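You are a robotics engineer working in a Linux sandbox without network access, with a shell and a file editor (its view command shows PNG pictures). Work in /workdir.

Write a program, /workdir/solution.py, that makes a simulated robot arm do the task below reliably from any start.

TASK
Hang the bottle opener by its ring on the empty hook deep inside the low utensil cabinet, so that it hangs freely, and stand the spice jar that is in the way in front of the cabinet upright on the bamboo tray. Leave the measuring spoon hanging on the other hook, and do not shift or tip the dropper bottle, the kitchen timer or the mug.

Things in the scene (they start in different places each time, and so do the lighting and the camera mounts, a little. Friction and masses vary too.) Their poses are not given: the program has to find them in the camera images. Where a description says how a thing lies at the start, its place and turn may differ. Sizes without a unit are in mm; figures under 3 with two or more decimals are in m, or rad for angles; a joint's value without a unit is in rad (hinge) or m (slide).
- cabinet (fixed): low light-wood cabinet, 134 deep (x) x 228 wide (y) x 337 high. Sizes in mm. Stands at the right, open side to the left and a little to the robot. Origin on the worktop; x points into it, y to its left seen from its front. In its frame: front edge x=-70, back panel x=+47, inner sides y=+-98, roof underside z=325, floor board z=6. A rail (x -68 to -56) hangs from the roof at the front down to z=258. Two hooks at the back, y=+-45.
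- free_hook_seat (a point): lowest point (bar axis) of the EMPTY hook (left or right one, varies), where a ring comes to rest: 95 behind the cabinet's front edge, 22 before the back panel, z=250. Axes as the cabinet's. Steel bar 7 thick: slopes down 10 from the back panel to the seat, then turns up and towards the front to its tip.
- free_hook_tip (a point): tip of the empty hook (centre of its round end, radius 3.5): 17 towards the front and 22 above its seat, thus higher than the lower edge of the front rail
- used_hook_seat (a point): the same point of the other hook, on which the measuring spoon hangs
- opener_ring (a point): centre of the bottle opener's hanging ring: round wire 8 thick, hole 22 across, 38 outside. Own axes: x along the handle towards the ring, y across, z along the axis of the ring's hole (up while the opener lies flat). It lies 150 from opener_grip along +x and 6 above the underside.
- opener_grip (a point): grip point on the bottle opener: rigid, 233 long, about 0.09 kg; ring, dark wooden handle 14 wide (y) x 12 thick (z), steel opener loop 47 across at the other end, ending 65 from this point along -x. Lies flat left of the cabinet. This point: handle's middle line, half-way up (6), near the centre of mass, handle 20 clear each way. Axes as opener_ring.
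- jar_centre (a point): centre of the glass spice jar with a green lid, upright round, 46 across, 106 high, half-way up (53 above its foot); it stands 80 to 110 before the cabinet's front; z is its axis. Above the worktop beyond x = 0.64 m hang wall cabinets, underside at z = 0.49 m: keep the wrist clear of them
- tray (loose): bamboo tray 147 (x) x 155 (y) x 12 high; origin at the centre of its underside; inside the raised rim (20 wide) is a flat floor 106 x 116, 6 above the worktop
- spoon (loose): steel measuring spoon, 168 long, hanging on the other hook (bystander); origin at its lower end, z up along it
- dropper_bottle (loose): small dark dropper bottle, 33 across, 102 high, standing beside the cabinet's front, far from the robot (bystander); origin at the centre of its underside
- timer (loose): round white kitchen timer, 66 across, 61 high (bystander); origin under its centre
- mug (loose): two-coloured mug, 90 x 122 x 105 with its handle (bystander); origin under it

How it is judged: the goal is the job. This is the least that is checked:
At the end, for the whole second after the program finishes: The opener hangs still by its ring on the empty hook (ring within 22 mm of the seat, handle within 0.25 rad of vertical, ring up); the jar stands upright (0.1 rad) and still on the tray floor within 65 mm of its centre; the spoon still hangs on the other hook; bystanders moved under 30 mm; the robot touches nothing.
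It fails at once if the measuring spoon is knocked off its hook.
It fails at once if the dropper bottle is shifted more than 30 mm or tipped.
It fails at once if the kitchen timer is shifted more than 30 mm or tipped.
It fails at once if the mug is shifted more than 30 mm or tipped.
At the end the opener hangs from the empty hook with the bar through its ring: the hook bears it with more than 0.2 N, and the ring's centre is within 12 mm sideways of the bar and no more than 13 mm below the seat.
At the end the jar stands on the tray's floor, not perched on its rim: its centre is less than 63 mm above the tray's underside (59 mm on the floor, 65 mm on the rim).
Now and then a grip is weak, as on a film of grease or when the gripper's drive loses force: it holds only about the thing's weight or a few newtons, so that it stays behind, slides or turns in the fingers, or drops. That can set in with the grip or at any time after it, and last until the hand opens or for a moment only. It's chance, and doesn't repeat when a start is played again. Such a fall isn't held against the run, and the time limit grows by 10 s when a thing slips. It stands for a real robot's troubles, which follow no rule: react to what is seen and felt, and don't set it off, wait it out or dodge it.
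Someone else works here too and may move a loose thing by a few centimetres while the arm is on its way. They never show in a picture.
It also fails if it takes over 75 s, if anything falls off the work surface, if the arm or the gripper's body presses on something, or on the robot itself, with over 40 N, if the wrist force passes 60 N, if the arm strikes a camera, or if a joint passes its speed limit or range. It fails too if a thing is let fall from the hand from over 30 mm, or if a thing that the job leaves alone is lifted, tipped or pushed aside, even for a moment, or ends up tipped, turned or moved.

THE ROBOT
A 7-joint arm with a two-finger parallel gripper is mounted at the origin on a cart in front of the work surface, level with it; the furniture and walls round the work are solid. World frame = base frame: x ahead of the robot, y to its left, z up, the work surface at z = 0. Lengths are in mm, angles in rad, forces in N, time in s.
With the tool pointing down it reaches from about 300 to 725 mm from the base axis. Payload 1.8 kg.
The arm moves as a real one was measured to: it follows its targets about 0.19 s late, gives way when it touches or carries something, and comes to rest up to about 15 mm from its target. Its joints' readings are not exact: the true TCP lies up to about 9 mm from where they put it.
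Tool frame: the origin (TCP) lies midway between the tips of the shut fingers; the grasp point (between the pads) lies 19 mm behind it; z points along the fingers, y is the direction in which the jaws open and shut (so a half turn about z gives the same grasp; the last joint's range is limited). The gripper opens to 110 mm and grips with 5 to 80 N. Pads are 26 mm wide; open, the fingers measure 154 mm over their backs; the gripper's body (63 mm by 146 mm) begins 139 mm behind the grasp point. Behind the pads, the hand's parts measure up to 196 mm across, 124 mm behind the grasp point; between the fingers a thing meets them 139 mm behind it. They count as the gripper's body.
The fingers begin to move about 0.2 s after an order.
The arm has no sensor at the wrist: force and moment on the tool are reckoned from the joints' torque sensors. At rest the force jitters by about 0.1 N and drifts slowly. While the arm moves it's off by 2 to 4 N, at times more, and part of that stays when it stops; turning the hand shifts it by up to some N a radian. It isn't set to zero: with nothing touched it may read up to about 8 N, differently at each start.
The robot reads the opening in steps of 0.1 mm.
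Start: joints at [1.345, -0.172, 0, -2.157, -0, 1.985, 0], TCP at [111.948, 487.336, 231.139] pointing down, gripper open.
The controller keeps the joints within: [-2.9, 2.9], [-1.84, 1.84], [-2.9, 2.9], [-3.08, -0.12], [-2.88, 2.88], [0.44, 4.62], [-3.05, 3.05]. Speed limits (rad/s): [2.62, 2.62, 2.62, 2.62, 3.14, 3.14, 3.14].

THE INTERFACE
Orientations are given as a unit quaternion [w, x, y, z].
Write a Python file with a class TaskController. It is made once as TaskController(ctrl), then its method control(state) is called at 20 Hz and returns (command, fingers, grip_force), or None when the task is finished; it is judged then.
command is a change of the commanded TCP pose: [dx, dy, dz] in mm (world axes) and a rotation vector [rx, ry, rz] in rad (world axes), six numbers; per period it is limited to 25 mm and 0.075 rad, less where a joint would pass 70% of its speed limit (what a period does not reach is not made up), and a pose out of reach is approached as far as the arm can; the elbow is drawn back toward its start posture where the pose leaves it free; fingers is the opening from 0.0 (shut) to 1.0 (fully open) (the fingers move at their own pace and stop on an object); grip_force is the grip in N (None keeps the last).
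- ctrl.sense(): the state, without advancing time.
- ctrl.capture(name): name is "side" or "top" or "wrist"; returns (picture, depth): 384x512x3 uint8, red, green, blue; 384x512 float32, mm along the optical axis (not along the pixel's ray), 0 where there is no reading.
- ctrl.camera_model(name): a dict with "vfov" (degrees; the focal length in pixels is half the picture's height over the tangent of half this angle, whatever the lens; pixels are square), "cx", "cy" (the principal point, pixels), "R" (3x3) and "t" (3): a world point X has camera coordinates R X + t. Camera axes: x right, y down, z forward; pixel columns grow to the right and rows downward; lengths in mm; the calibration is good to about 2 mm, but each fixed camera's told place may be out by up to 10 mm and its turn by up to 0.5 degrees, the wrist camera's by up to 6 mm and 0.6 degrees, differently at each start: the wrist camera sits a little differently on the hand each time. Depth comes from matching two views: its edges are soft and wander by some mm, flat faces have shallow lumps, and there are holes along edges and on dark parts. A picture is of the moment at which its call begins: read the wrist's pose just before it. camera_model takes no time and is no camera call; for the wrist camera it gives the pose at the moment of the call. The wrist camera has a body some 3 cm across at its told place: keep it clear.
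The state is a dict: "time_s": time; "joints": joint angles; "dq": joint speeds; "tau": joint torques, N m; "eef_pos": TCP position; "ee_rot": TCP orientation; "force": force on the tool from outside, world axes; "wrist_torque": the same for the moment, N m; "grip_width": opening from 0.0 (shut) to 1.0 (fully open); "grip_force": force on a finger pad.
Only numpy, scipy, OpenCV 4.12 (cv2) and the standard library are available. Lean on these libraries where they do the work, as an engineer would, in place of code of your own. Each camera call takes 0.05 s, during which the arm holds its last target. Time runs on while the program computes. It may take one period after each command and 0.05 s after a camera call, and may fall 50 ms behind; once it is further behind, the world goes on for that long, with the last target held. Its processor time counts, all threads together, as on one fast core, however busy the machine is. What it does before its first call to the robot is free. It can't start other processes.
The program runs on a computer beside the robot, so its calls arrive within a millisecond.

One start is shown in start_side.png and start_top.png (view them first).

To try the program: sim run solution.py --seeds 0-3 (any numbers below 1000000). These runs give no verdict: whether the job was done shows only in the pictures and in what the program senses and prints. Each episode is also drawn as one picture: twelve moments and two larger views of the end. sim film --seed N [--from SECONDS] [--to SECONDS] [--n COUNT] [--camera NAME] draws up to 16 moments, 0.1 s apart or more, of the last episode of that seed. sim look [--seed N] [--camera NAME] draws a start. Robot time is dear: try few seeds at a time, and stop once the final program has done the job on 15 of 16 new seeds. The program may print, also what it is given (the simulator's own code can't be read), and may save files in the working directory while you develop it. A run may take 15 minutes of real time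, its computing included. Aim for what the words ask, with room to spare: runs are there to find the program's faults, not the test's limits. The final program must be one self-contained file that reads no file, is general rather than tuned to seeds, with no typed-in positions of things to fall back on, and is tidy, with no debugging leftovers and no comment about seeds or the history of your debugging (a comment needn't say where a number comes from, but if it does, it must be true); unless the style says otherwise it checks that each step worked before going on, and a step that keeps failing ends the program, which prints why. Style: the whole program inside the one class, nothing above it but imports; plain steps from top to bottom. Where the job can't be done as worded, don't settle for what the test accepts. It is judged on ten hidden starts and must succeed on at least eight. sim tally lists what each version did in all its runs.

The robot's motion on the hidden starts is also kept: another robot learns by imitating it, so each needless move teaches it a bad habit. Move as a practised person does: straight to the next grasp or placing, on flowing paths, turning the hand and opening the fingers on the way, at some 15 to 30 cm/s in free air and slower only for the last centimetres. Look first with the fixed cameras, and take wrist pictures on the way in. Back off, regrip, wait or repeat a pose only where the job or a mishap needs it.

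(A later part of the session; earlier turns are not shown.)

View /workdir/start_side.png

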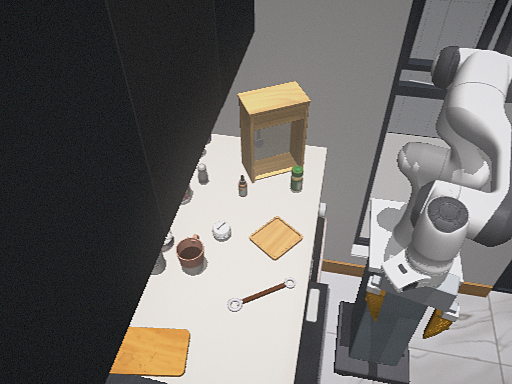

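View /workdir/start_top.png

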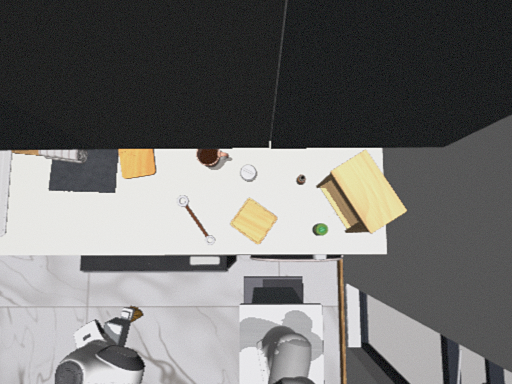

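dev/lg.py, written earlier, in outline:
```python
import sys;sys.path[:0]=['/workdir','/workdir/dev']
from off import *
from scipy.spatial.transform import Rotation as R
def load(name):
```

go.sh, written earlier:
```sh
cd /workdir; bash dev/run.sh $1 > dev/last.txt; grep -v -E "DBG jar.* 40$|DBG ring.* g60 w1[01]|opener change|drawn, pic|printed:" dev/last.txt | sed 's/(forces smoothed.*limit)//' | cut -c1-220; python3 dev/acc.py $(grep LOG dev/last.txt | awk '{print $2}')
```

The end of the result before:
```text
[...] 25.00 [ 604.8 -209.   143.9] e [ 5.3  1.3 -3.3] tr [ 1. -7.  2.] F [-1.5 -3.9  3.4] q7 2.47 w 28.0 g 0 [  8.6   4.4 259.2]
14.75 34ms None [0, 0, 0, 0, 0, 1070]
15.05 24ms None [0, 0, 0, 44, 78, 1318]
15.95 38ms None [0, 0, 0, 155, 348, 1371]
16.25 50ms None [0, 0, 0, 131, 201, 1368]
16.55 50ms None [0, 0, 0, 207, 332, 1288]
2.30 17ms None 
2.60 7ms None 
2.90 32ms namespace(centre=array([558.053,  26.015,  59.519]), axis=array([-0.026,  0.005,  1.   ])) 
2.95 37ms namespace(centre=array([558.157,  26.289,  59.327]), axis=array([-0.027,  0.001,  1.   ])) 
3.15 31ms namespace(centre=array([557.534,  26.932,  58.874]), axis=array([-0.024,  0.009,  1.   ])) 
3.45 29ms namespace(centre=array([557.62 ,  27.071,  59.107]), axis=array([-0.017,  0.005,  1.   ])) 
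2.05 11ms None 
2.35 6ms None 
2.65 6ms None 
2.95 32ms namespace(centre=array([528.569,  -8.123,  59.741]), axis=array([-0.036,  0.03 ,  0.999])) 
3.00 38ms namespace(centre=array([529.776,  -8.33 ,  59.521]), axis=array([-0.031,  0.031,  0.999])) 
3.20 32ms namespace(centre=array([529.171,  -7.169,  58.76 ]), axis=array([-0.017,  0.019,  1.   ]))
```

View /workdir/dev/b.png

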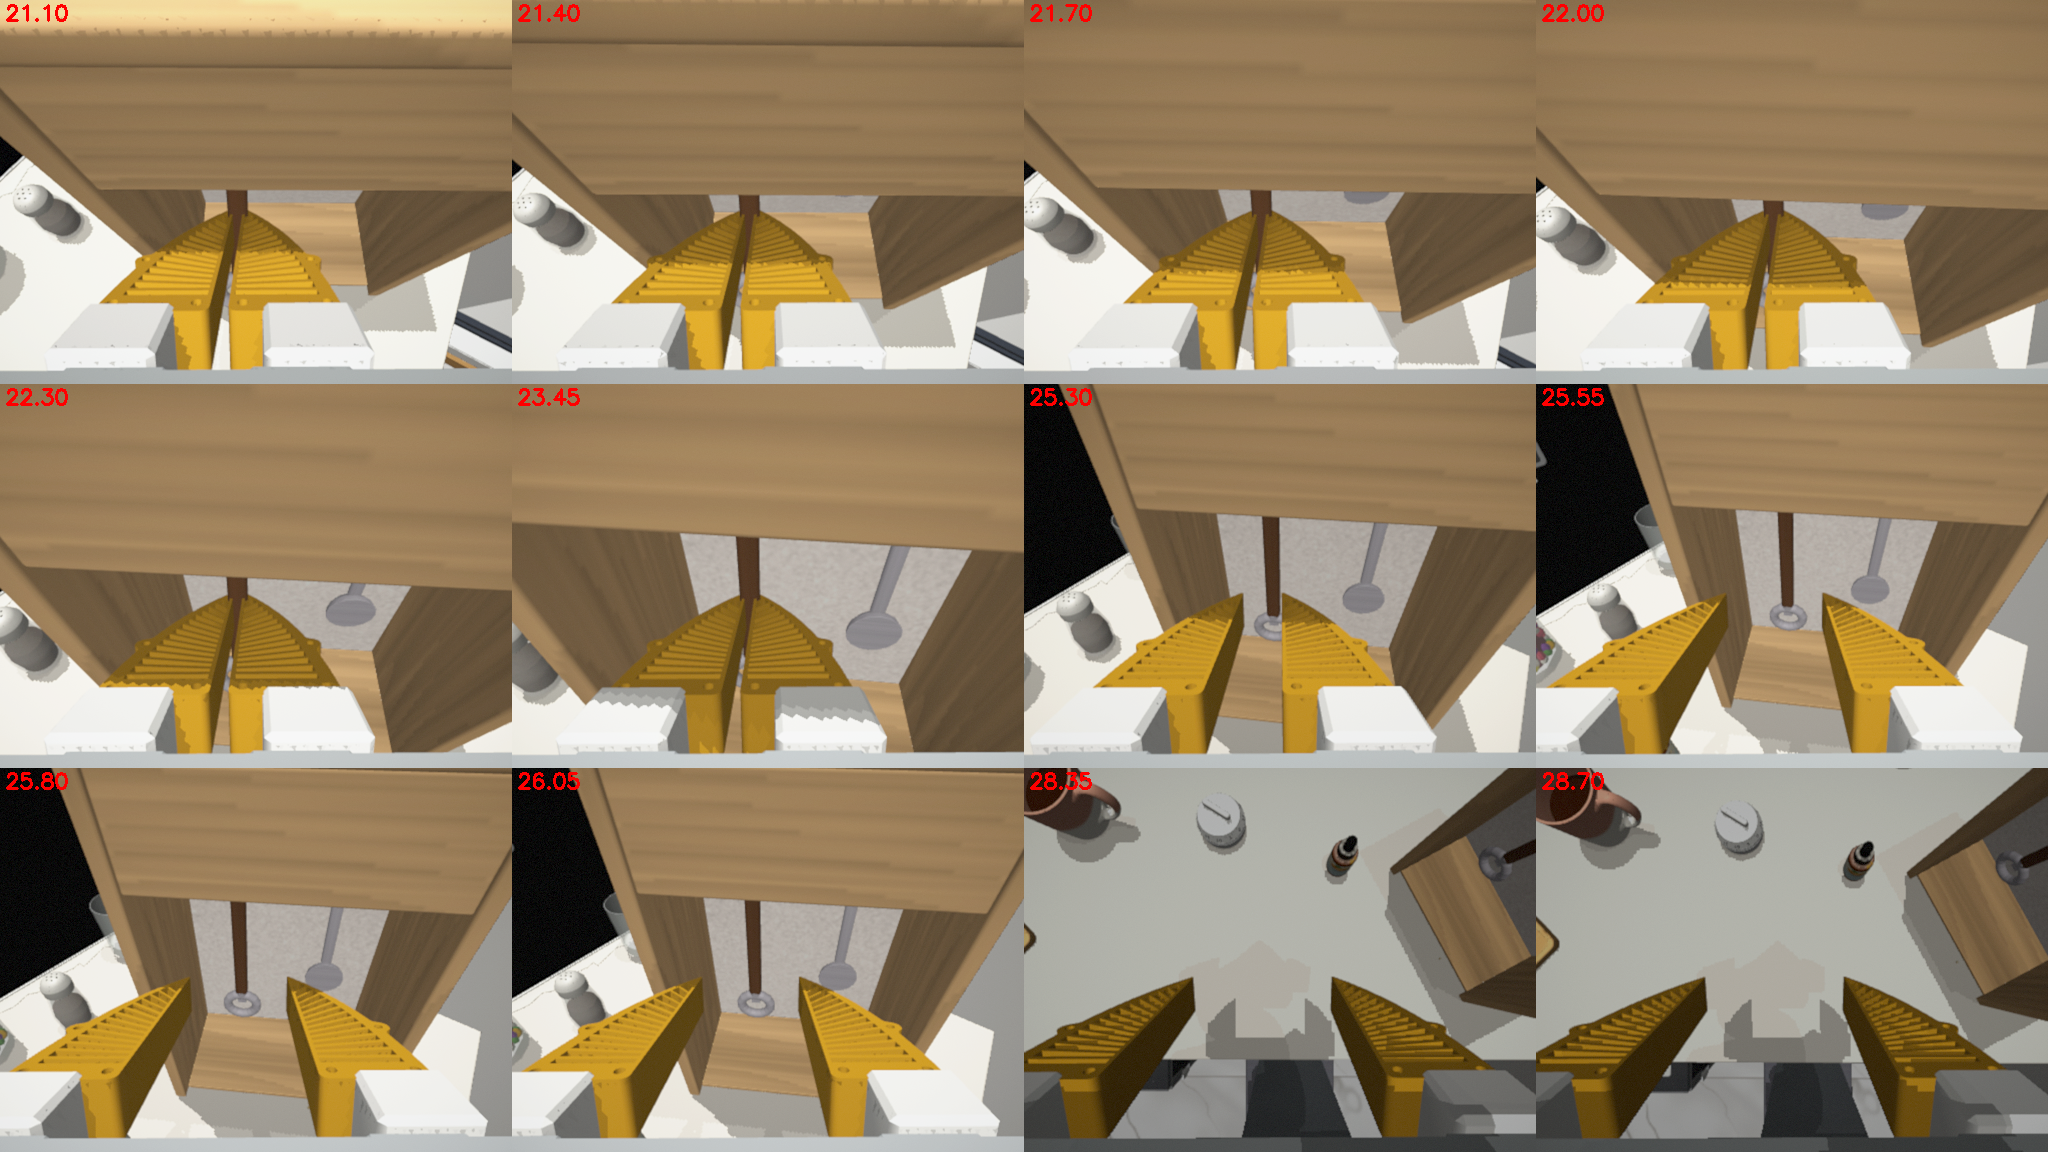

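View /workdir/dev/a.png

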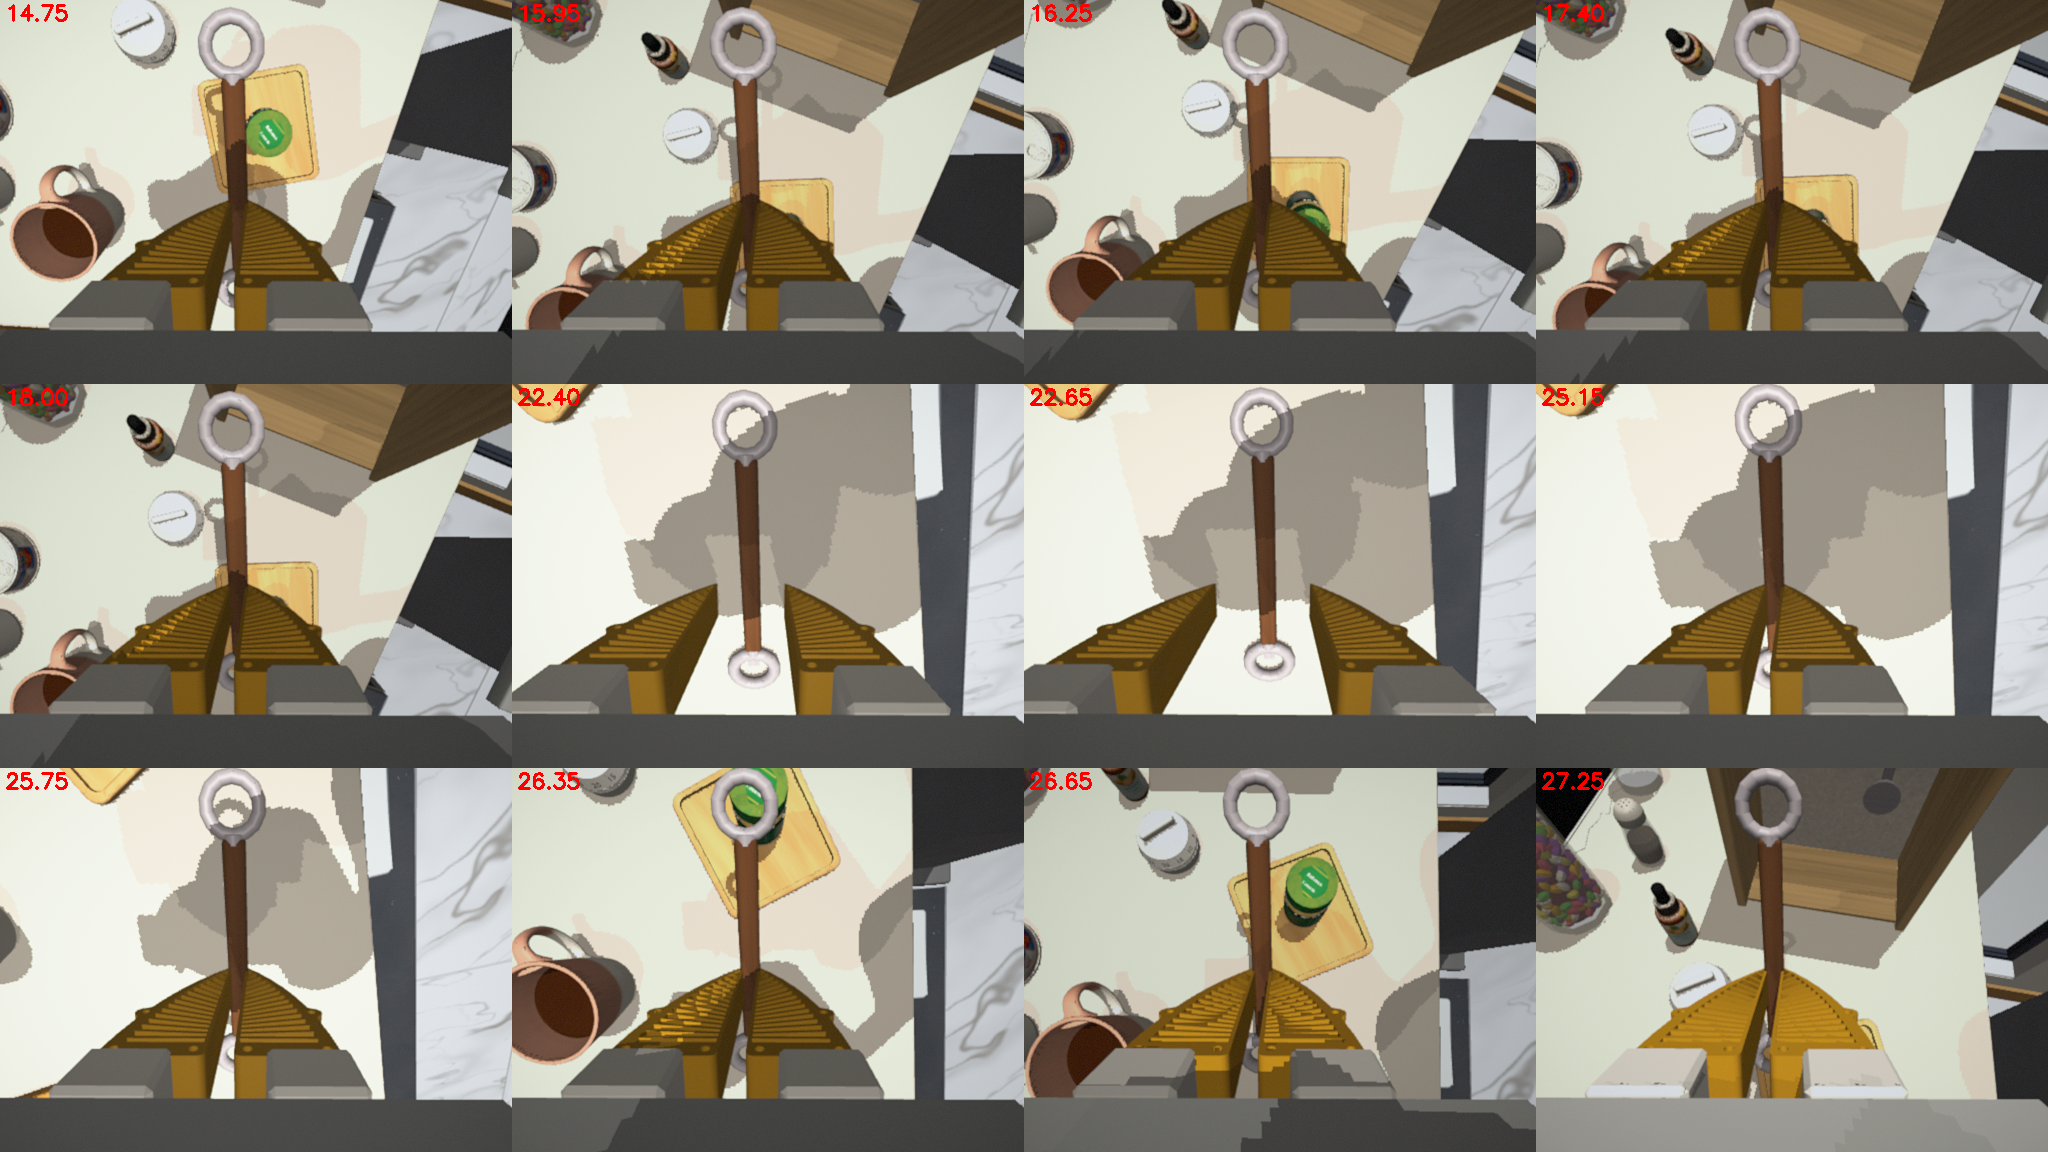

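```bash
cd /workdir; cat > dev/p16.py <<'E'
import sys;sys.path.insert(0,'dev')
from lg import *
from scipy.ndimage import gaussian_filter1d as G
for n,a,b in(('18500050',19,24),('18500948',20,23.3),('18500808',17,20.5),('18500050',0.5,9),('18500038',8.5,12)):
    S,P=load(n);S=[s for s in S if s[1] is not None]
    t=np.array([s[0]['time_s'] for s in S]);X=np.array([s[0]['eef_pos'] for s in S]);C=X[0]+np.cumsum([s[1][0][:3] for s in S],0)
    from scipy.interpolate import CubicSpline as CS
    T=np.arange(a,b,.01);sp=CS(t,X)
    for ax in range(3):
        best=None
        for d in np.arange(0,.14,.01):
            u=G(C[np.searchsorted(t,T-d)-1,ax],3);x=G(sp(T)[:,ax],3);v=np.gradient(x,.01);ac=np.gradient(v,.01)
            A=np.c_[v,ac,G(np.tanh(sp(T,1)[:,ax]/5),3)];y=u-x;A=A-G(A,60,axis=0);y=y-G(y,60)
            c=np.linalg.lstsq(A[10:-10],y[10:-10])[0];r=(y-A@c)[10:-10].std()
            if best is None or r<best[0]:best=(r,d,*c,y.std())
        print(n,a,ax,'res %.2f delay %.2f a %.3f b %.4f f %.1f (std %.1f)'%best)
E
python3 dev/p16.py
```

```text
18500050 19 0 res 3.46 delay 0.00 a -0.026 b 0.0110 f -0.7 (std 7.1)
18500050 19 1 res 2.76 delay 0.14 a 0.113 b 0.0032 f 1.5 (std 7.8)
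18500050 19 2 res 3.22 delay 0.12 a 0.089 b -0.0002 f 2.3 (std 4.6)
18500948 20 0 res 2.96 delay 0.12 a 0.134 b 0.0009 f 0.4 (std 4.7)
18500948 20 1 res 2.47 delay 0.14 a 0.097 b 0.0020 f 2.7 (std 6.6)
18500948 20 2 res 2.11 delay 0.02 a -0.037 b 0.0102 f 2.8 (std 5.3)
18500808 17 0 res 2.17 delay 0.00 a -0.079 b 0.0133 f 1.1 (std 5.5)
18500808 17 1 res 1.98 delay 0.14 a 0.100 b 0.0009 f 2.2 (std 4.0)
18500808 17 2 res 3.02 delay 0.12 a 0.114 b 0.0007 f 2.2 (std 5.2)
18500050 0.5 0 res 3.74 delay 0.06 a 0.103 b 0.0096 f -0.8 (std 8.1)
18500050 0.5 1 res 2.82 delay 0.10 a 0.106 b 0.0098 f 1.4 (std 9.8)
18500050 0.5 2 res 2.35 delay 0.12 a 0.135 b 0.0069 f 0.4 (std 5.9)
18500038 8.5 0 res 4.58 delay 0.00 a 0.034 b 0.0098 f -4.0 (std 11.3)
18500038 8.5 1 res 4.20 delay 0.07 a 0.092 b 0.0092 f 0.7 (std 10.0)
18500038 8.5 2 res 3.36 delay 0.10 a 0.149 b 0.0089 f -2.3 (std 11.8)
```

```bash
cd /workdir && wc -l solution.py && sed -n 1,420p solution.py
```

```bash
cd /workdir && sed -n 420,800p solution.py
```

```bash
cd /workdir && sed -n 800,1300p solution.py
```

```bash
cd /workdir && ls dev logs | head -80; cat dev/go.sh dev/dev.py dev/acc.py dev/ed.py dev/tune.py; sim tally
```

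```text
1173 solution.py
from collections import deque
from itertools import product
from types import SimpleNamespace

import cv2
import numpy as np
from scipy.optimize import least_squares
from scipy.spatial.transform import Rotation


class TaskController:
    """Stands the spice jar on the tray, then hangs the bottle opener on the empty hook.

    The steps are generators: each `yield` lets one control period pass. A step returns nothing
    if it worked, and otherwise a few words on the trouble.
    A pose is nine numbers: the place of a pivot point, the hand's yaw, roll and lean, and the
    pivot's place in the tool frame. Yaw is the heading of the hand's camera side; a positive
    lean swings the fingers that way. Lengths are in mm, angles in rad.
    """

    PERIOD = 0.05
    LAG = 0.21
    RAMP = 0.45
    FAST, SLOW, CREEP = 270.0, 140.0, 45.0
    TRIES = 5
    WRIST = 348.0
    UP = np.array([0.0, 0.0, 1.0])

    JAR_RADIUS, JAR_HALF = 23.0, 53.0
    JAR_CARRY_HEIGHT = 36.0
    TRAY_FLOOR = 6.0
    RING_TO_HOLD = 120.0
    RING_TO_END = 215.0
    SWING_RATE = 7.5  # rad/s, of the hanging opener as a pendulum
    HOOK_Y = 45.0
    # The ring's centre in the cabinet's frame (x, z) on its way onto the hook.
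    IN_FRONT, PAST_RAIL, BEFORE_TIP = (-150, 226), (-32, 226), (-14, 282)
    OVER_TIP, DOWN_THE_BAR, OVER_SEAT, AT_REST = (8, 269), (18, 256), (25, 251), (26.5, 243.5)
    # Cabinet faces: axis, side it faces, place, and the box of the part of it that is fitted.
    FACES = (
        (0, -1, 47, (-90, -88, 16), (90, 88, 235)),
        (0, -1, -68, (-105, -88, 268), (90, 88, 315)),
        (1, -1, 98, (-55, -130, 16), (37, 130, 245)),
        (1, 1, -98, (-55, -130, 16), (37, 130, 245)),
        (2, 1, 6, (-55, -88, -30), (37, 88, 40)),
        (2, 1, 0, (-250, -200, -30), (-85, 200, 30)),
    )
    # The cabinet as solid boxes: two sides, back, roof, rail.
    BOXES = np.array([
        [(-70, 98, 0), (64, 114, 337)], [(-70, -114, 0), (64, -98, 337)],
        [(47, -114, 0), (64, 114, 337)], [(-70, -114, 325), (64, 114, 337)],
        [(-68, -98, 258), (-56, 98, 325)]], float)

    def __init__(self, ctrl):
        self.ctrl = ctrl
        self.log_table = np.log(np.arange(256, dtype=np.float32) + 4)
        self.rays = {}
        self.mount_error = np.zeros(3)
        self.opening, self.grip = 110.0, 40.0
        self.sense()
        self.sent_place, self.sent_turn = self.place, self.turn
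        self.goal = np.r_[self.place, self.angles_of(self.turn), 0, 0, 0]
        self.strokes = []
        self.trail = deque([np.r_[self.now, self.goal]], maxlen=10)
        self.trim = np.zeros(6)
        self.last_error = self.now - self.PERIOD, np.zeros(6)
        self.trimming = True
        self.last_look = 0.0
        self.jar_upset = None
        self.steps = self.job()

    def control(self, state):
        self.sense()
        try:
            next(self.steps)
        except StopIteration:
            return None
        except RuntimeError as reason:
            self.report(f"giving up: {reason}")
            return None
        return self.servo(), self.opening / 110, self.grip

    # ------------------------------------------------------------------ the job

    def job(self):
        self.survey()
        yield from self.retry("stand the jar on the tray", self.move_jar, self.seek_jar)
        yield from self.retry("hang the opener", self.move_opener, self.seek_opener)
        if self.jar_upset:
            self.report(self.jar_upset)
            yield from self.seek_jar()
            yield from self.retry("stand the jar on the tray again", self.move_jar, self.seek_jar)
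        self.report("the jar stands on the tray and the opener hangs on its hook")

    def move_jar(self):
        return (yield from self.grasp_jar()) or (yield from self.carry_jar()) or (yield from self.leave_jar())

    def move_opener(self):
        trouble = yield from self.grasp_opener()
        if trouble:
            return trouble
        trouble = (yield from self.bring_opener()) or (yield from self.hook_ring())
        if trouble and not self.hand_empty():
            self.report(trouble)
            yield from self.lay_opener_down()
            return "the opener has to be taken anew"
        return trouble or (yield from self.leave_opener())

    def retry(self, what, attempt, recover):
        """Repeats an attempt until it reports no trouble."""
        for left in reversed(range(self.TRIES)):
            trouble = yield from attempt()
            if not trouble:
                return
            if not left:
                raise RuntimeError(f"could not {what}: {trouble}")
            self.report(trouble)
            yield from recover()

    def report(self, text):
        print(f"{self.now:.1f} s: {text}")

    def survey(self):
        """Finds everything with the fixed cameras, and the wrist camera's seat on the hand."""
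        top = self.look("top")
        self.cabinet = self.find_cabinet(top)
        self.jar = self.spot_jar(top)
        self.tray = self.find_tray(top)
        self.opener = self.find_opener(top)
        for name in ("cabinet", "jar", "tray", "opener"):
            if getattr(self, name) is None:
                raise RuntimeError(f"the {name} is not to be seen")
        self.bystanders = self.find_bystanders(top)
        self.hook_y = -self.HOOK_Y * self.find_spoon_side(self.look("side"))
        self.mount_error = self.find_mount_error(self.look("wrist"))

    # ------------------------------------------------------------------ the jar

    def jar_grasps(self):
        """Grasp poses, the best first: from above, leaning away from the cabinet, if the jar stands;
        slanting over the lid, so that it can be stood up, if it lies."""
        if self.jar.axis[2] > 0.7:
            outward = self.cabinet.turn.as_euler("ZXY")[0] + np.pi
            yaw = outward if self.place[2] > 200 else self.goal[3]
            ways = product((-0.12, -0.28), (yaw, outward, outward + 0.3, outward + 0.6, outward - 0.3))
            return [self.pose(self.jar.centre + 20 * self.jar.axis, yaw, lean, (0, 0, -25)) for lean, yaw in ways]
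        bearing = self.bearing(self.jar.centre)
        ways = [(self.wrapped(self.bearing(side * self.jar.axis), bearing), -side * slant)
                for slant in (0.75, 0.5, 1.0, 0.3) for side in (1, -1)]
        return [self.pose(self.jar.centre + 8 * self.jar.axis, yaw, lean, (0, 0, -14))
                for yaw, lean in ways if abs(yaw - bearing) < 2.4]

    def grasp_jar(self):
        def route(grasp):
            if self.between_fingers(self.jar) and self.jar.axis[2] > 0.7:
                return [(grasp, self.SLOW)]
            hover = self.backed(grasp, 105)
            return self.way_to(hover) + [(grasp, self.SLOW)]

        def track():
            jar = self.find_jar(self.glance()) if self.look_due() else None
            if jar is not None:
                shift, self.jar = jar.centre - self.jar.centre, jar
                self.steer(self.moved(self.goal, shift))
                if descending and np.linalg.norm(shift) > 14:
                    return "the jar is not where it was"

        self.opening, planned, descending = 84, self.jar.centre, False
        grasp, = yield from self.clearest(route, product(self.jar_grasps()), self.bystanders)
        approach = route(grasp)[:-1]
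        if approach:
            self.launch(*approach)
            yield from self.follow(-0.5)
            yield from self.follow(0, track)
        descent = self.moved(grasp, self.jar.centre - planned), self.SLOW
        if np.linalg.norm(self.jar.centre - planned) > 25 and self.room_along([descent], self.bystanders, ()) < -5:
            return "the jar needs another grasp where it is now"
        self.launch(descent)
        yield from self.follow(0.25 - self.strokes[-1][1], track)
        descending = True
        trouble = (yield from self.follow(0.1, track)) or (yield from self.follow(self.RAMP))
        if trouble:
            self.halt()
            return trouble
        return (yield from self.close(40, 2 * self.JAR_RADIUS, "jar"))

    def upright(self, place, yaw):
        """Pose that has the held jar upright with its foot at a place."""
        centre, axis = self.held.centre, self.held.axis
        return self.pose(place, yaw, np.arctan2(axis[0], -axis[2]), centre - self.JAR_HALF * axis)

    def carry_jar(self):
        """Carries the jar low to the middle of the tray, already turning the hand for the opener."""
        def track():
            if self.width < 20:
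                return "the jar has dropped"
            if not self.look_due():
                return None
            view = self.look("wrist")
            self.refit_bystanders(view)
            jar = self.find_jar(view)
            if jar is not None:
                held, self.jar = self.to_hand(jar, view), jar
                self.report(f"DBG jar {held.centre.round(1)} {held.axis.round(2)} {self.pinch:.0f}")
                if np.linalg.norm(held.centre - grasped.centre) > 12 or held.axis @ grasped.axis < np.cos(0.3):
                    return "the jar has slipped"
                if np.linalg.norm(held.centre - self.held.centre) > 2.5:
                    self.held = held
                    self.steer(self.upright(self.goal[:3], self.goal[3]))
            tray = self.find_tray(view, self.tray)
            if tray is not None:
                shift, self.tray = tray.centre - self.tray.centre, tray
                if on_the_way:
                    self.steer(self.moved(self.goal, shift))

        def route(height, yaw):
            over_tray = self.upright(self.tray.centre + self.JAR_CARRY_HEIGHT * self.UP, yaw)
            if not height:
                return [(over_tray, 240)]
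            return [(self.moved(pose, height * self.UP), 240) for pose in (self.goal, over_tray)] + [(over_tray, 240)]

        view = self.look("wrist")
        self.jar = self.find_jar(view) or self.jar
        self.held = grasped = self.to_hand(self.jar, view)
        foot = self.jar.centre - self.JAR_HALF * self.jar.axis
        lifted = self.upright(self.ground(view, foot) + self.JAR_CARRY_HEIGHT * self.UP, self.goal[3])
        self.launch((lifted, self.SLOW))
        on_the_way = False
        trouble = yield from self.follow(0.35, track)

        if not trouble:
            most = 0.3 + 1.3 * np.linalg.norm(self.tray.centre - foot) / 240
            turn = np.clip(self.opener_yaw() - self.goal[3], -most, most)
            yaws = [self.goal[3] + share * turn for share in (1, 0.6, 0.3, 0)]
            yaws += [self.bearing(self.tray.centre) + side for side in (0, 1.2, -1.2, 2.2, -2.2)]
            load = [(*(self.held.centre + along * self.held.axis), 25) for along in (-32, 0, 32)]
            way = yield from self.clearest(route, product((0, 90), yaws), self.bystanders, load)
            self.launch(*route(*way))
            on_the_way = True
            trouble = yield from self.follow(0.15, track)
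        if not trouble:
            self.launch((self.upright(self.tray.centre + (self.TRAY_FLOOR - 1) * self.UP, self.goal[3]), 80))
            trouble = (yield from self.follow(0.1, track)) or (yield from self.follow(self.RAMP + 0.05))
        if trouble:
            yield from self.set_jar_down()
        return trouble

    def set_jar_down(self):
        """After a slip: stands the jar where it is, if it is still in the hand, and lets go."""
        self.halt()
        yield from self.wait(0.3)
        view = self.look("wrist")
        jar = self.find_jar(view)
        if self.width > 20 and jar is not None:
            self.held = self.to_hand(jar, view)
            foot = jar.centre - self.JAR_HALF * jar.axis
            on_tray = np.linalg.norm((foot - self.tray.centre)[:2]) < 90
            self.launch((self.upright(self.ground(view, foot) + (8 if on_tray else 1) * self.UP, self.goal[3]), 80))
            yield from self.follow(self.RAMP + 0.05)
        yield from self.release(84)

    def leave_jar(self):
        yield from self.release(76)
        self.launch((self.moved(self.backed(self.goal, 60), 38 * self.UP), self.FAST))
        yield from self.follow(0)
        view = self.look("wrist")
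        self.jar = self.find_jar(view) or self.jar
        return self.check_jar(view)

    def check_jar(self, view):
        self.tray = self.find_tray(view, self.tray) or self.tray
        off_centre = np.linalg.norm((self.jar.centre - self.tray.centre)[:2])
        height = (self.jar.centre - self.ground(view, self.jar.centre))[2]
        self.report(f"DBG placed {off_centre:.1f} {height:.1f} {self.jar.axis.round(2)}")
        if off_centre > 40 or not 55 < height < 62 or self.jar.axis[2] < np.cos(0.09):
            return "the jar does not stand on the tray's floor"

    def seek_jar(self):
        """Finds the jar again, once it is at rest."""
        for step_back in (False, True):
            if step_back:
                yield from self.step_back()
            last = None
            for _ in range(12):
                jar = self.find_jar(self.look("wrist"))
                if jar is None and step_back:
                    jar = self.spot_jar(self.look("top")) or self.spot_jar(self.look("side"))
                if jar is None:
                    break
                if last is not None and np.linalg.norm(jar.centre - last.centre) < 2.5:
                    self.jar = jar
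                    return
                last = jar
                yield from self.wait(0.15)
        raise RuntimeError("the jar is lost")

    # ------------------------------------------------------------------ the opener

    def opener_hold(self):
        return self.opener.centre - self.RING_TO_HOLD * self.opener.axis

    def opener_yaw(self):
        """Yaw that has the ring on the camera's side, as nearly as the last joint's range allows."""
        bearing = self.bearing(self.opener_hold())
        return np.clip(self.wrapped(self.bearing(self.opener.axis), bearing - 0.04), bearing - 2.92, bearing + 2.85)

    def opener_grasp(self, lean):
        """Pose on the handle with the fingertips' lower corners down on the worktop."""
        return self.pose(self.opener_hold() + (13 * np.sin(-lean) - 6.5) * self.UP, self.opener_yaw(), lean)

    def obstacles(self):
        upright = abs(self.jar.axis[2])
        return self.bystanders + [(*self.jar.centre[:2], 55 - 32 * upright, self.jar.centre[2] + 23 + 22 * upright)]

    def grasp_opener(self):
        """Takes the handle with the hand leaning towards the ring, so that it stays high at the hook."""
        def route(lean, height, early, inward):
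            grasp = self.opener_grasp(lean)
            hover = self.moved(grasp, (-inward, 0, height))
            hover[5] *= early
            if self.between_fingers(SimpleNamespace(centre=self.opener_hold())) and abs(grasp[3] - self.goal[3]) < 0.2:
                return [(grasp, self.SLOW)]
            return self.way_to(hover) + [(grasp, self.SLOW)]

        def track():
            opener = self.find_opener(self.glance(), self.opener) if self.look_due() else None
            if opener is not None:
                before, self.opener = self.opener_grasp(lean), opener
                change = self.opener_grasp(lean) - before
                self.report(f"DBG opener change {change[:4].round(2)} {self.dbg}")
                if abs(change[3]) > 0.7:
                    return "the opener lies another way round"
                self.steer(self.goal + change)

        self.opening = 50
        ways = product((-0.28, -0.18, -0.08), (90, 140), (1, 0), (0, 45))
        way = yield from self.clearest(route, ways, self.obstacles())
        approach, lean, trouble = route(*way)[:-1], way[0], None
        if approach:
            self.launch(*approach)
            yield from self.follow(-0.6)
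            trouble = yield from self.follow(0, track)
            if not trouble:
                self.launch((self.moved(self.opener_grasp(lean), 14 * self.UP), 160))
                trouble = yield from self.follow(0.1, track)
        if trouble:
            self.halt()
            return trouble
        free = self.force
        self.launch((self.opener_grasp(lean), self.CREEP))
        if (yield from self.follow(self.RAMP + 0.1, lambda: self.force[2] - free[2] > 8)):
            self.yield_to_contact()
        return (yield from self.close(60, 14, "opener"))

    def ring_pose(self, place, tilt, swing=0.0):
        """Pose with the ring at (x, z) of the cabinet's frame, in line with the empty hook, and the
        handle tilted from upright, ring first; `swing` turns it about the vertical."""
        normal = np.cross(self.held.axis, (0, 1, 0))
        normal /= np.linalg.norm(normal)
        in_hand = Rotation.from_matrix(np.c_[normal, np.cross(self.held.axis, normal), self.held.axis])
        turn = self.cabinet.turn * Rotation.from_euler("ZY", (swing, tilt)) * in_hand.inv()
        place = self.cabinet.place + self.cabinet.turn.apply((place[0], self.hook_y, place[1]))
        return np.r_[place, self.angles_of(turn), self.held.centre]

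    def held_slant(self):
        """How far the held opener's ring end is raised from square to the fingers."""
        return np.arctan2(-self.held.axis[2], self.held.axis[0])

    def ring_now(self):
        """The held ring's centre in the cabinet's frame, sideways from the empty hook."""
        return self.in_cabinet(self.place + self.turn.apply(self.held.centre)) - (0, self.hook_y, 0)

    def check_hold(self):
        """Whether the opener still lies in the fingers in a way that lets it be hung."""
        if self.hand_empty():
            return "the opener has dropped"
        if not -0.1 < self.held_slant() < 0.62 or not 85 < np.linalg.norm(self.held.centre) < 150:
            return "the opener has slipped in the fingers"

    def track_opener(self, aim):
        """Watches the opener in the hand and the cabinet, and keeps the ring headed for its aim."""
        if self.look_due():
            view = self.look("wrist")
            self.refit_cabinet(view)
            self.held = self.find_held_opener(view) or self.held
            self.report(f"DBG ring {self.held.centre.round(1)} {self.held_slant():.2f} g{self.pinch:.0f} w{self.width:.1f} tip {(self.cabinet.place + self.cabinet.turn.apply((8, self.hook_y, 272))).round(1)} at {self.ring_now().round(1)}")
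            if not self.check_hold():
                self.steer(self.ring_pose(*aim))
        return self.check_hold()

    def threading_tilt(self):
        """As square to the hook's bar as the rail lets the fingers be."""
        return min(0.5, 0.88 - self.held_slant())

    def bring_opener(self):
        """Lifts the opener and turns it ring up in front of the cabinet."""
        def route(swing, tilt, lift, inward):
            front = self.ring_pose(self.IN_FRONT, tilt, swing)
            raised = self.moved(self.goal, (-inward, 0.6 * inward, lift))
            legs = [(raised, self.FAST)]
            if raised[3] > 0:
                # Leaning the hand while it points away from the robot would straighten the wrist.
                turned = raised + (front - raised) * (raised[3] + 0.45) / max(raised[3] - front[3], raised[3] + 0.5)
                turned[5] = min(turned[5], 0.1)
                legs.append((self.moved(turned, (-inward / 2, 0, 0)), self.FAST))
            self.swing, self.tilt = swing, tilt
            return legs + [(front, self.FAST)] + [(self.ring_pose(*aim), speed) for aim, speed in self.way_in()[:2]]

        view = self.look("wrist")
        self.cabinet.fitted = False
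        self.held = self.to_hand(self.opener, view)
        self.held = self.find_held_opener(view) or self.held
        self.launch((self.moved(self.goal, 40 * self.UP), 200))
        load = [(*(self.held.centre - back * self.held.axis), radius)
                for back, radius in ((0, 17), (45, 8), (80, 8), (150, 8), (193, 22))]
        ways = sorted(product((0, 0.2, 0.4), (0.6, 0.85, 1.05, 1.25), (50, 110, 170), (0, 50, 100)),
                      key=lambda way: np.dot(way, (5, 2, 0.012, 0.015)))
        way = yield from self.clearest(route, ways, self.obstacles(), load)
        self.launch(*route(*way)[:-2])
        trouble = yield from self.follow(0, lambda: self.track_opener((self.IN_FRONT, self.tilt, self.swing)))
```

```text
        trouble = yield from self.follow(0, lambda: self.track_opener((self.IN_FRONT, self.tilt, self.swing)))
        if trouble:
            self.halt()
        return trouble

    def way_in(self):
        """Aims and speeds that take the ring under the rail, up, over the hook's tip and to its seat.
        At the seat the hand is swung away from the side wall, so that the fingers have room to open."""
        tilt = self.threading_tilt()
        return [((self.PAST_RAIL, (self.tilt + tilt) / 2, self.swing / 2), 170),
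                ((self.BEFORE_TIP, tilt, self.swing / 4), 110),
                ((self.OVER_TIP, tilt, self.swing / 4), self.CREEP),
                ((self.DOWN_THE_BAR, 0.85 * tilt, self.swing / 4), self.CREEP),
                ((self.OVER_SEAT, max(0, 0.15 - self.held_slant()), 0.1 * np.sign(self.hook_y)), self.CREEP)]

    def hook_ring(self):
        """Puts the ring on the hook; if that fails, comes out the way it went in and tries again."""
        for _ in range(3):
            way_out = []
            trouble = (yield from self.thread_ring(way_out)) or (yield from self.seat_ring())
            if not trouble:
                return None
            self.halt()
            if self.hand_empty():
                return None
            self.report(trouble)
            self.launch(*reversed(way_out))
            yield from self.follow(0.3)
            self.held = self.find_held_opener(self.look("wrist")) or self.held
            if self.check_hold():
                return self.check_hold()
        return trouble

    def thread_ring(self, way_out):
        def watch():
            if aim[0][0] > 0 and np.linalg.norm(self.force - free) > 10:
                return "the ring has met the hook"
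            if not self.cabinet.fitted and self.ring_now()[0] > -120:
                return "the wrist camera has not made out the cabinet"
            trouble = self.track_opener(aim)
            caught = aim[0] == self.OVER_SEAT and not self.hand_empty()
            return None if caught else trouble

        for aim, speed in self.way_in():
            way_out.append((self.goal, speed))
            free = self.force
            self.launch((self.ring_pose(*aim), speed))
            trouble = yield from self.follow(0.0, watch)
            if trouble:
                return trouble
            if aim[0] == self.BEFORE_TIP:
                upward = (np.sin(aim[1]), 0, np.cos(aim[1]))
                for _ in range(30):
                    miss = self.ring_now() - (aim[0][0], 0, aim[0][1])
                    if np.hypot(miss[1], miss @ upward) < 3.5:
                        break
                    trouble = watch()
                    if trouble:
                        return trouble
                    yield

    def seat_ring(self):
        """Lowers the ring until the hook is felt, or seen, to bear it."""
        yield from self.follow(0.3)
        free = self.force
        self.launch((self.moved(self.goal, (self.AT_REST[1] - self.OVER_SEAT[1] - 9) * self.UP), 35))
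        felt = yield from self.follow(self.RAMP + 0.4, lambda: self.force[2] - free[2] > 3.5)
        self.yield_to_contact()
        view = self.look("wrist")
        self.refit_cabinet(view)
        self.held = self.find_held_opener(view) or self.held
        miss = self.ring_now() - (self.AT_REST[0], 0, self.AT_REST[1])
        self.report(f"DBG seat {felt} {miss.round(1)} {self.held.centre.round(1)} {self.dbg}")
        if self.hand_empty() or np.linalg.norm(miss) > 8 or (not felt and miss[2] < -4.5):
            return "the ring is not on the hook"

    def leave_opener(self):
        """Eases the fingers open, draws them straight out, and steadies the opener again if it swings."""
        at_handle = self.goal
        for _ in range(4):
            self.trimming = False
            for self.opening in np.arange(12.5, 19, 0.5):
                yield
            yield from self.release(28)
            self.launch((self.backed(at_handle, 105), 170))
            yield from self.follow(0)
            terms, slopes = [], []
            for _ in range(5):
                terms.append((1, np.sin(self.SWING_RATE * self.now), np.cos(self.SWING_RATE * self.now)))
                slopes.append(self.find_hanging_opener(self.look("wrist")))
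                if slopes[-1] is None:
                    return "the opener does not hang on the hook"
                yield from self.wait(0.1)
            swing = np.linalg.norm(np.linalg.lstsq(terms, slopes, rcond=None)[0][1:], axis=0)
            self.report(f"DBG swing {swing.round(3)} {np.round(slopes, 3).T.tolist()}")
            if swing[0] < 0.02 and swing[1] < 0.012:
                return None
            self.report("the opener swings")
            self.launch((self.backed(at_handle, 25), 170), (at_handle, self.CREEP))
            yield from self.follow()
            self.opening, self.grip = 13, 5
            yield from self.wait(0.5)
        raise RuntimeError("the opener hangs on the hook but keeps swinging")

    def lay_opener_down(self):
        """Back where it lay: sets its lower end down and lowers the hand in an arc, the grip slack."""
        def arc(rise):
            place = end + length * (np.cos(rise) * self.heading(yaw) + np.sin(rise) * self.UP)
            return self.pose(place + (1 + 4 * np.sin(rise)) * self.UP, yaw, lean)

        def route(inward):
            return self.way_to(self.moved(arc(steepest), (-inward, 0, 50))) + [(arc(steepest), self.SLOW)]

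        yaw, lean = self.opener_yaw(), -np.clip(self.held_slant(), 0, 0.3)
        end = self.opener.centre - self.RING_TO_END * self.opener.axis
        length = self.RING_TO_END - self.held.centre @ self.held.axis
        steepest = np.clip(self.held_slant() + lean, 0, 1.3)
        load = [(*(self.held.centre - back * self.held.axis), 20) for back in (0, 150, 193)]
        way = yield from self.clearest(route, product((0, 50)), self.obstacles(), load)
        self.launch(*route(*way))
        if (yield from self.follow(self.RAMP, self.hand_empty)):
            return self.halt()
        self.grip = 6
        self.launch(*[(arc(rise), 110) for rise in np.linspace(steepest, 0, int(steepest / 0.4) + 2)[1:]])
        yield from self.follow(self.RAMP + 0.1)
        yield from self.release(50)
        self.launch((self.backed(self.goal, 45), self.SLOW))

    def seek_opener(self):
        """Finds the opener again, once it is at rest, and sees whether it has upset the jar."""
        self.opening = 70
        for step_back in (False, True):
            if step_back:
                yield from self.step_back()
            last = None
            for _ in range(8):
                yield from self.wait(0.2)
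                view = self.look("wrist")
                opener = self.find_opener(view)
                if opener is None and step_back:
                    opener = self.find_opener(self.look("top")) or self.find_opener(self.look("side"))
                if opener is not None and last is not None and np.linalg.norm(opener.centre - last.centre) < 6:
                    self.opener, jar = opener, self.find_jar(view)
                    if jar is not None:
                        self.jar = jar
                        self.jar_upset = self.check_jar(view)
                    return
                if opener is None and last is None and self.now > self.braking_time() + 1 and _ > 0:
                    break
                last = opener
        raise RuntimeError("the opener is lost")

    # ------------------------------------------------------------------ the hand

    def close(self, force, size, name):
        """Shuts the fingers on a thing of a given size and checks the grip."""
        self.opening, self.grip, self.trimming = 0, force, False
        yield from self.wait(0.3)
        for _ in range(20):
            width = self.width
            yield
            if abs(self.width - width) < 0.3:
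                break
        self.trimming = True
        if not size - 7 < self.width < size + 5 or self.pinch < force / 3:
            trouble = f"no firm grip on the {name}: {self.pinch:.0f} N at {self.width:.0f} mm"
            yield from self.release(size + 30)
            return trouble

    def hand_empty(self):
        """A greasy handle may read thin, so the pads must also feel nothing."""
        return self.width < 2 and self.pinch < 2

    def release(self, opening):
        """Opens the fingers and waits until they are off."""
        self.opening, self.trimming = opening, False
        for _ in range(20):
            if self.width > opening - 6:
                break
            yield
        self.trimming = True

    def between_fingers(self, thing):
        x, y, z = self.turn.inv().apply(thing.centre - self.place)
        return abs(x) < 35 and abs(y) < 14 and z < 50

    def way_to(self, pose):
        """Legs to a pose; a hand that is down among the things rises first."""
        low = self.tool_of(self.goal)[0][2]
        if low > 125 or np.linalg.norm((self.tool_of(pose)[0] - self.place)[:2]) < 45:
            return [(pose, self.FAST)]
        return [(self.moved(self.goal, (140 - low) * self.UP), self.FAST), (pose, self.FAST)]

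    def step_back(self):
        """Takes the hand up and towards the robot, for a view of the worktop."""
        side = max(self.place[1], self.cabinet.place[1] + 280)
        poses = (self.pose((x, side, 230), yaw, lean) for yaw, lean in ((0, 0.25), (self.goal[3], 0)) for x in (420, 470))
        self.opening = 100
        pose, = yield from self.clearest(self.way_to, product(poses), self.bystanders)
        self.launch(*self.way_to(pose))
        yield from self.follow(self.RAMP)

    @staticmethod
    def to_hand(thing, view):
        to_tool = view.turn.inv()
        return SimpleNamespace(centre=to_tool.apply(thing.centre - view.place), axis=to_tool.apply(thing.axis))

    # ------------------------------------------------------------------ motion

    def sense(self):
        state = self.ctrl.sense()
        self.now = state["time_s"]
        self.place = np.array(state["eef_pos"])
        self.turn = Rotation.from_quat(state["ee_rot"], scalar_first=True)
        self.force = np.array(state["force"])
        self.width = 110 * state["grip_width"]
        self.pinch = state["grip_force"]

    @staticmethod
    def turn_of(angles):
        return Rotation.from_euler("ZXY", np.multiply(angles, (1, 1, -1))) * Rotation.from_euler("x", np.pi)

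    @staticmethod
    def angles_of(turn):
        return (turn * Rotation.from_euler("x", np.pi)).as_euler("ZXY") * (1, 1, -1)

    @staticmethod
    def heading(yaw):
        return np.array([np.cos(yaw), np.sin(yaw), 0.0])

    @staticmethod
    def bearing(vector):
        return np.arctan2(vector[1], vector[0])

    @staticmethod
    def wrapped(angle, about=0.0):
        return about + (angle - about + np.pi) % (2 * np.pi) - np.pi

    @staticmethod
    def pose(place, yaw, lean, pivot=(0, 0, 0)):
        return np.r_[place, yaw, 0, lean, pivot]

    @staticmethod
    def moved(pose, shift):
        return np.r_[pose[:3] + shift, pose[3:]]

    def backed(self, pose, distance):
        """The pose drawn back along the fingers."""
        return self.moved(pose, -distance * self.turn_of(pose[3:6]).apply(self.UP))

    def tool_of(self, pose):
        """TCP place and turn of a pose, or of rows of poses."""
        turn = self.turn_of(pose[..., 3:6])
        return pose[..., :3] - turn.apply(pose[..., 6:]), turn

    def schedule(self, route):
        """Strokes (start, duration, change) for legs (pose, speed); each blends into the next."""
        poses = np.array([self.goal] + [pose for pose, _ in route])
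        places, turns = self.tool_of(np.linspace(poses[:-1], poses[1:], 7, axis=1).reshape(-1, 9))
        wrists = (places - self.WRIST * turns.apply(self.UP)).reshape(-1, 7, 3)
        ways = np.linalg.norm(np.diff(places.reshape(-1, 7, 3), axis=1), axis=2).sum(1)
        sweeps = 6 * np.abs(np.diff(np.unwrap(np.arctan2(wrists[..., 1], wrists[..., 0])))).max(1)
        strokes, start = [], max(self.now, self.braking_time())
        for change, way, sweep, (_, speed) in zip(np.diff(poses, axis=0), ways, sweeps, route):
            turning, leaning = abs(change[3]), np.abs(change[4:6]).max()
            duration = max(way / speed, sweep / 1.1, (turning + 1.3 * leaning) / 1.3, leaning / 0.7, 0.2)
            strokes.append((start, duration, change))
            start += duration
        return strokes

    def braking_time(self):
        """When the last stroke begins to brake; small corrections do not count."""
        return max([start + duration for start, duration, _ in self.strokes if duration > 0.1], default=0.0)

    def reference(self, time, goal, strokes):
        """Pose at a time, or at a column of times: the goal less what the strokes have yet to do."""
        def ramp_area(t):
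            u = np.clip(t / self.RAMP, 0, 1)
            return self.RAMP * (u ** 3 - u ** 4 / 2) + np.maximum(t - self.RAMP, 0)

        pose = goal + 0 * time
        for start, duration, change in strokes:
            done = (ramp_area(time - start) - ramp_area(time - start - duration)) / duration
            pose = pose - (1 - done) * change
        return pose

    def launch(self, *route):
        self.strokes += self.schedule(route)
        self.goal = route[-1][0]

    def steer(self, goal):
        """Bends the move under way towards a corrected goal."""
        change = goal - self.goal
        duration = max(np.linalg.norm(change[:3]) / self.SLOW, np.abs(change[3:6]).max() / 0.7, 0.02)
        self.strokes.append((self.now, duration, change))
        self.goal = goal

    def halt(self):
        self.goal = self.reference(self.now, self.goal, self.strokes)
        self.strokes = []

    def yield_to_contact(self):
        """Stops where the hand is."""
        self.halt()
        self.goal = self.moved(self.goal, self.place - self.tool_of(self.goal)[0])

    def follow(self, after=RAMP + LAG, watch=None):
        """Goes on until `after` the last stroke begins to brake, or until the watcher has news."""
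        while self.now < self.braking_time() + after - 1e-6:
            news = watch and watch()
            if news:
                return news
            yield

    def wait(self, seconds):
        end = self.now + seconds
        while self.now < end - 1e-6:
            yield

    def servo(self):
        """Command for this period: the reference, plus a trim that works off the arm's sag and friction."""
        self.sense()
        self.strokes = [stroke for stroke in self.strokes if stroke[0] + stroke[1] + 2 > self.now]
        target = self.reference(self.now + self.PERIOD, self.goal, self.strokes)
        self.trail.append(np.r_[self.now + self.PERIOD, target])
        times, *columns = np.transpose(self.trail)
        expected = [np.interp(self.now - self.LAG, times, column) for column in columns]
        places, turns = self.tool_of(np.array([expected, target]))
        error = np.r_[places[0] - self.place, (turns[0] * self.turn.inv()).as_rotvec()]
        limit = np.repeat((24, 0.1), 3)
        if self.trimming:
            pace = np.linalg.norm(places[1] - places[0]) + 150 * (turns[1] * turns[0].inv()).magnitude()
            self.trim = np.clip(self.trim + 0.24 / (1 + (pace / 22) ** 2) * error, -limit, limit)
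        rate = (error - self.last_error[1]) / max(self.now - self.last_error[0], self.PERIOD)
        self.last_error = self.now, error
        push = self.trim + np.clip(error + 0.14 * rate, -limit / 2, limit / 2)
        push[:3] += 1.5 * np.tanh((places[1] - places[0]) / 3)
        shift = places[1] + push[:3] - self.sent_place
        twist = (Rotation.from_rotvec(push[3:]) * turns[1] * self.sent_turn.inv()).as_rotvec()
        shift *= 24 / max(np.linalg.norm(shift), 24)
        twist *= 0.074 / max(np.linalg.norm(twist), 0.074)
        self.sent_place = self.sent_place + shift
        self.sent_turn = Rotation.from_rotvec(twist) * self.sent_turn
        return np.r_[shift, twist]

    # ------------------------------------------------------------------ keeping clear

    def clearest(self, route, ways, obstacles, load=()):
        """The first way whose route has room to spare all along, or else the one with most room."""
        best, most = None, -np.inf
        for count, way in enumerate(ways, 1):
            room = self.room_along(route(*way), obstacles, load)
            if room > most:
                best, most = way, room
            if room >= 0:
                break
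            if count % 16 == 0:
                yield
        self.report(f"DBG route {count} room {most:.0f}")
        if most < -14:
            raise RuntimeError("there is no way for the hand that keeps clear of things")
        return best

    def room_along(self, route, obstacles, load):
        """Least distance, beyond a margin, of the hand and its load (balls: x, y, z, radius) from things."""
        half = (self.width if load else self.opening) / 2
        fingers = [(0, side * (half + out), z, radius) for side in (-1, 1)
                   for out, z, radius in ((2, -12, 13), (11, -50, 17), (22, -90, 21), (22, -130, 22))]
        body = [(0, y, z, 38) for y in (-42, 0, 42) for z in (-185, -230)] + [(70, 10, -232, 34)]
        wrist = [(0, 0, -290, 54), (0, 0, -340, 46), (0, 0, -385, 46)]
        cap = [(*(32 * self.heading(angle)[:2]), -418, 15) for angle in np.arange(6)]
        balls = np.array([*fingers, *body, *wrist, *cap, *load], float)

        strokes = self.schedule(route)
        times = np.linspace(strokes[0][0], strokes[-1][0] + strokes[-1][1], 36)[:, None] + self.RAMP
        places, turns = self.tool_of(self.reference(times, route[-1][0], self.strokes + strokes))
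        points = places[:, None] + balls[:, :3] @ turns.as_matrix().transpose(0, 2, 1)

        wall_cabinets = np.maximum(640 - points[..., 0], 490 - points[..., 2]) - 20
        inside = self.in_cabinet(points)[..., None, :]
        outside = np.maximum(np.maximum(self.BOXES[:, 0] - inside, inside - self.BOXES[:, 1]), 0)
```

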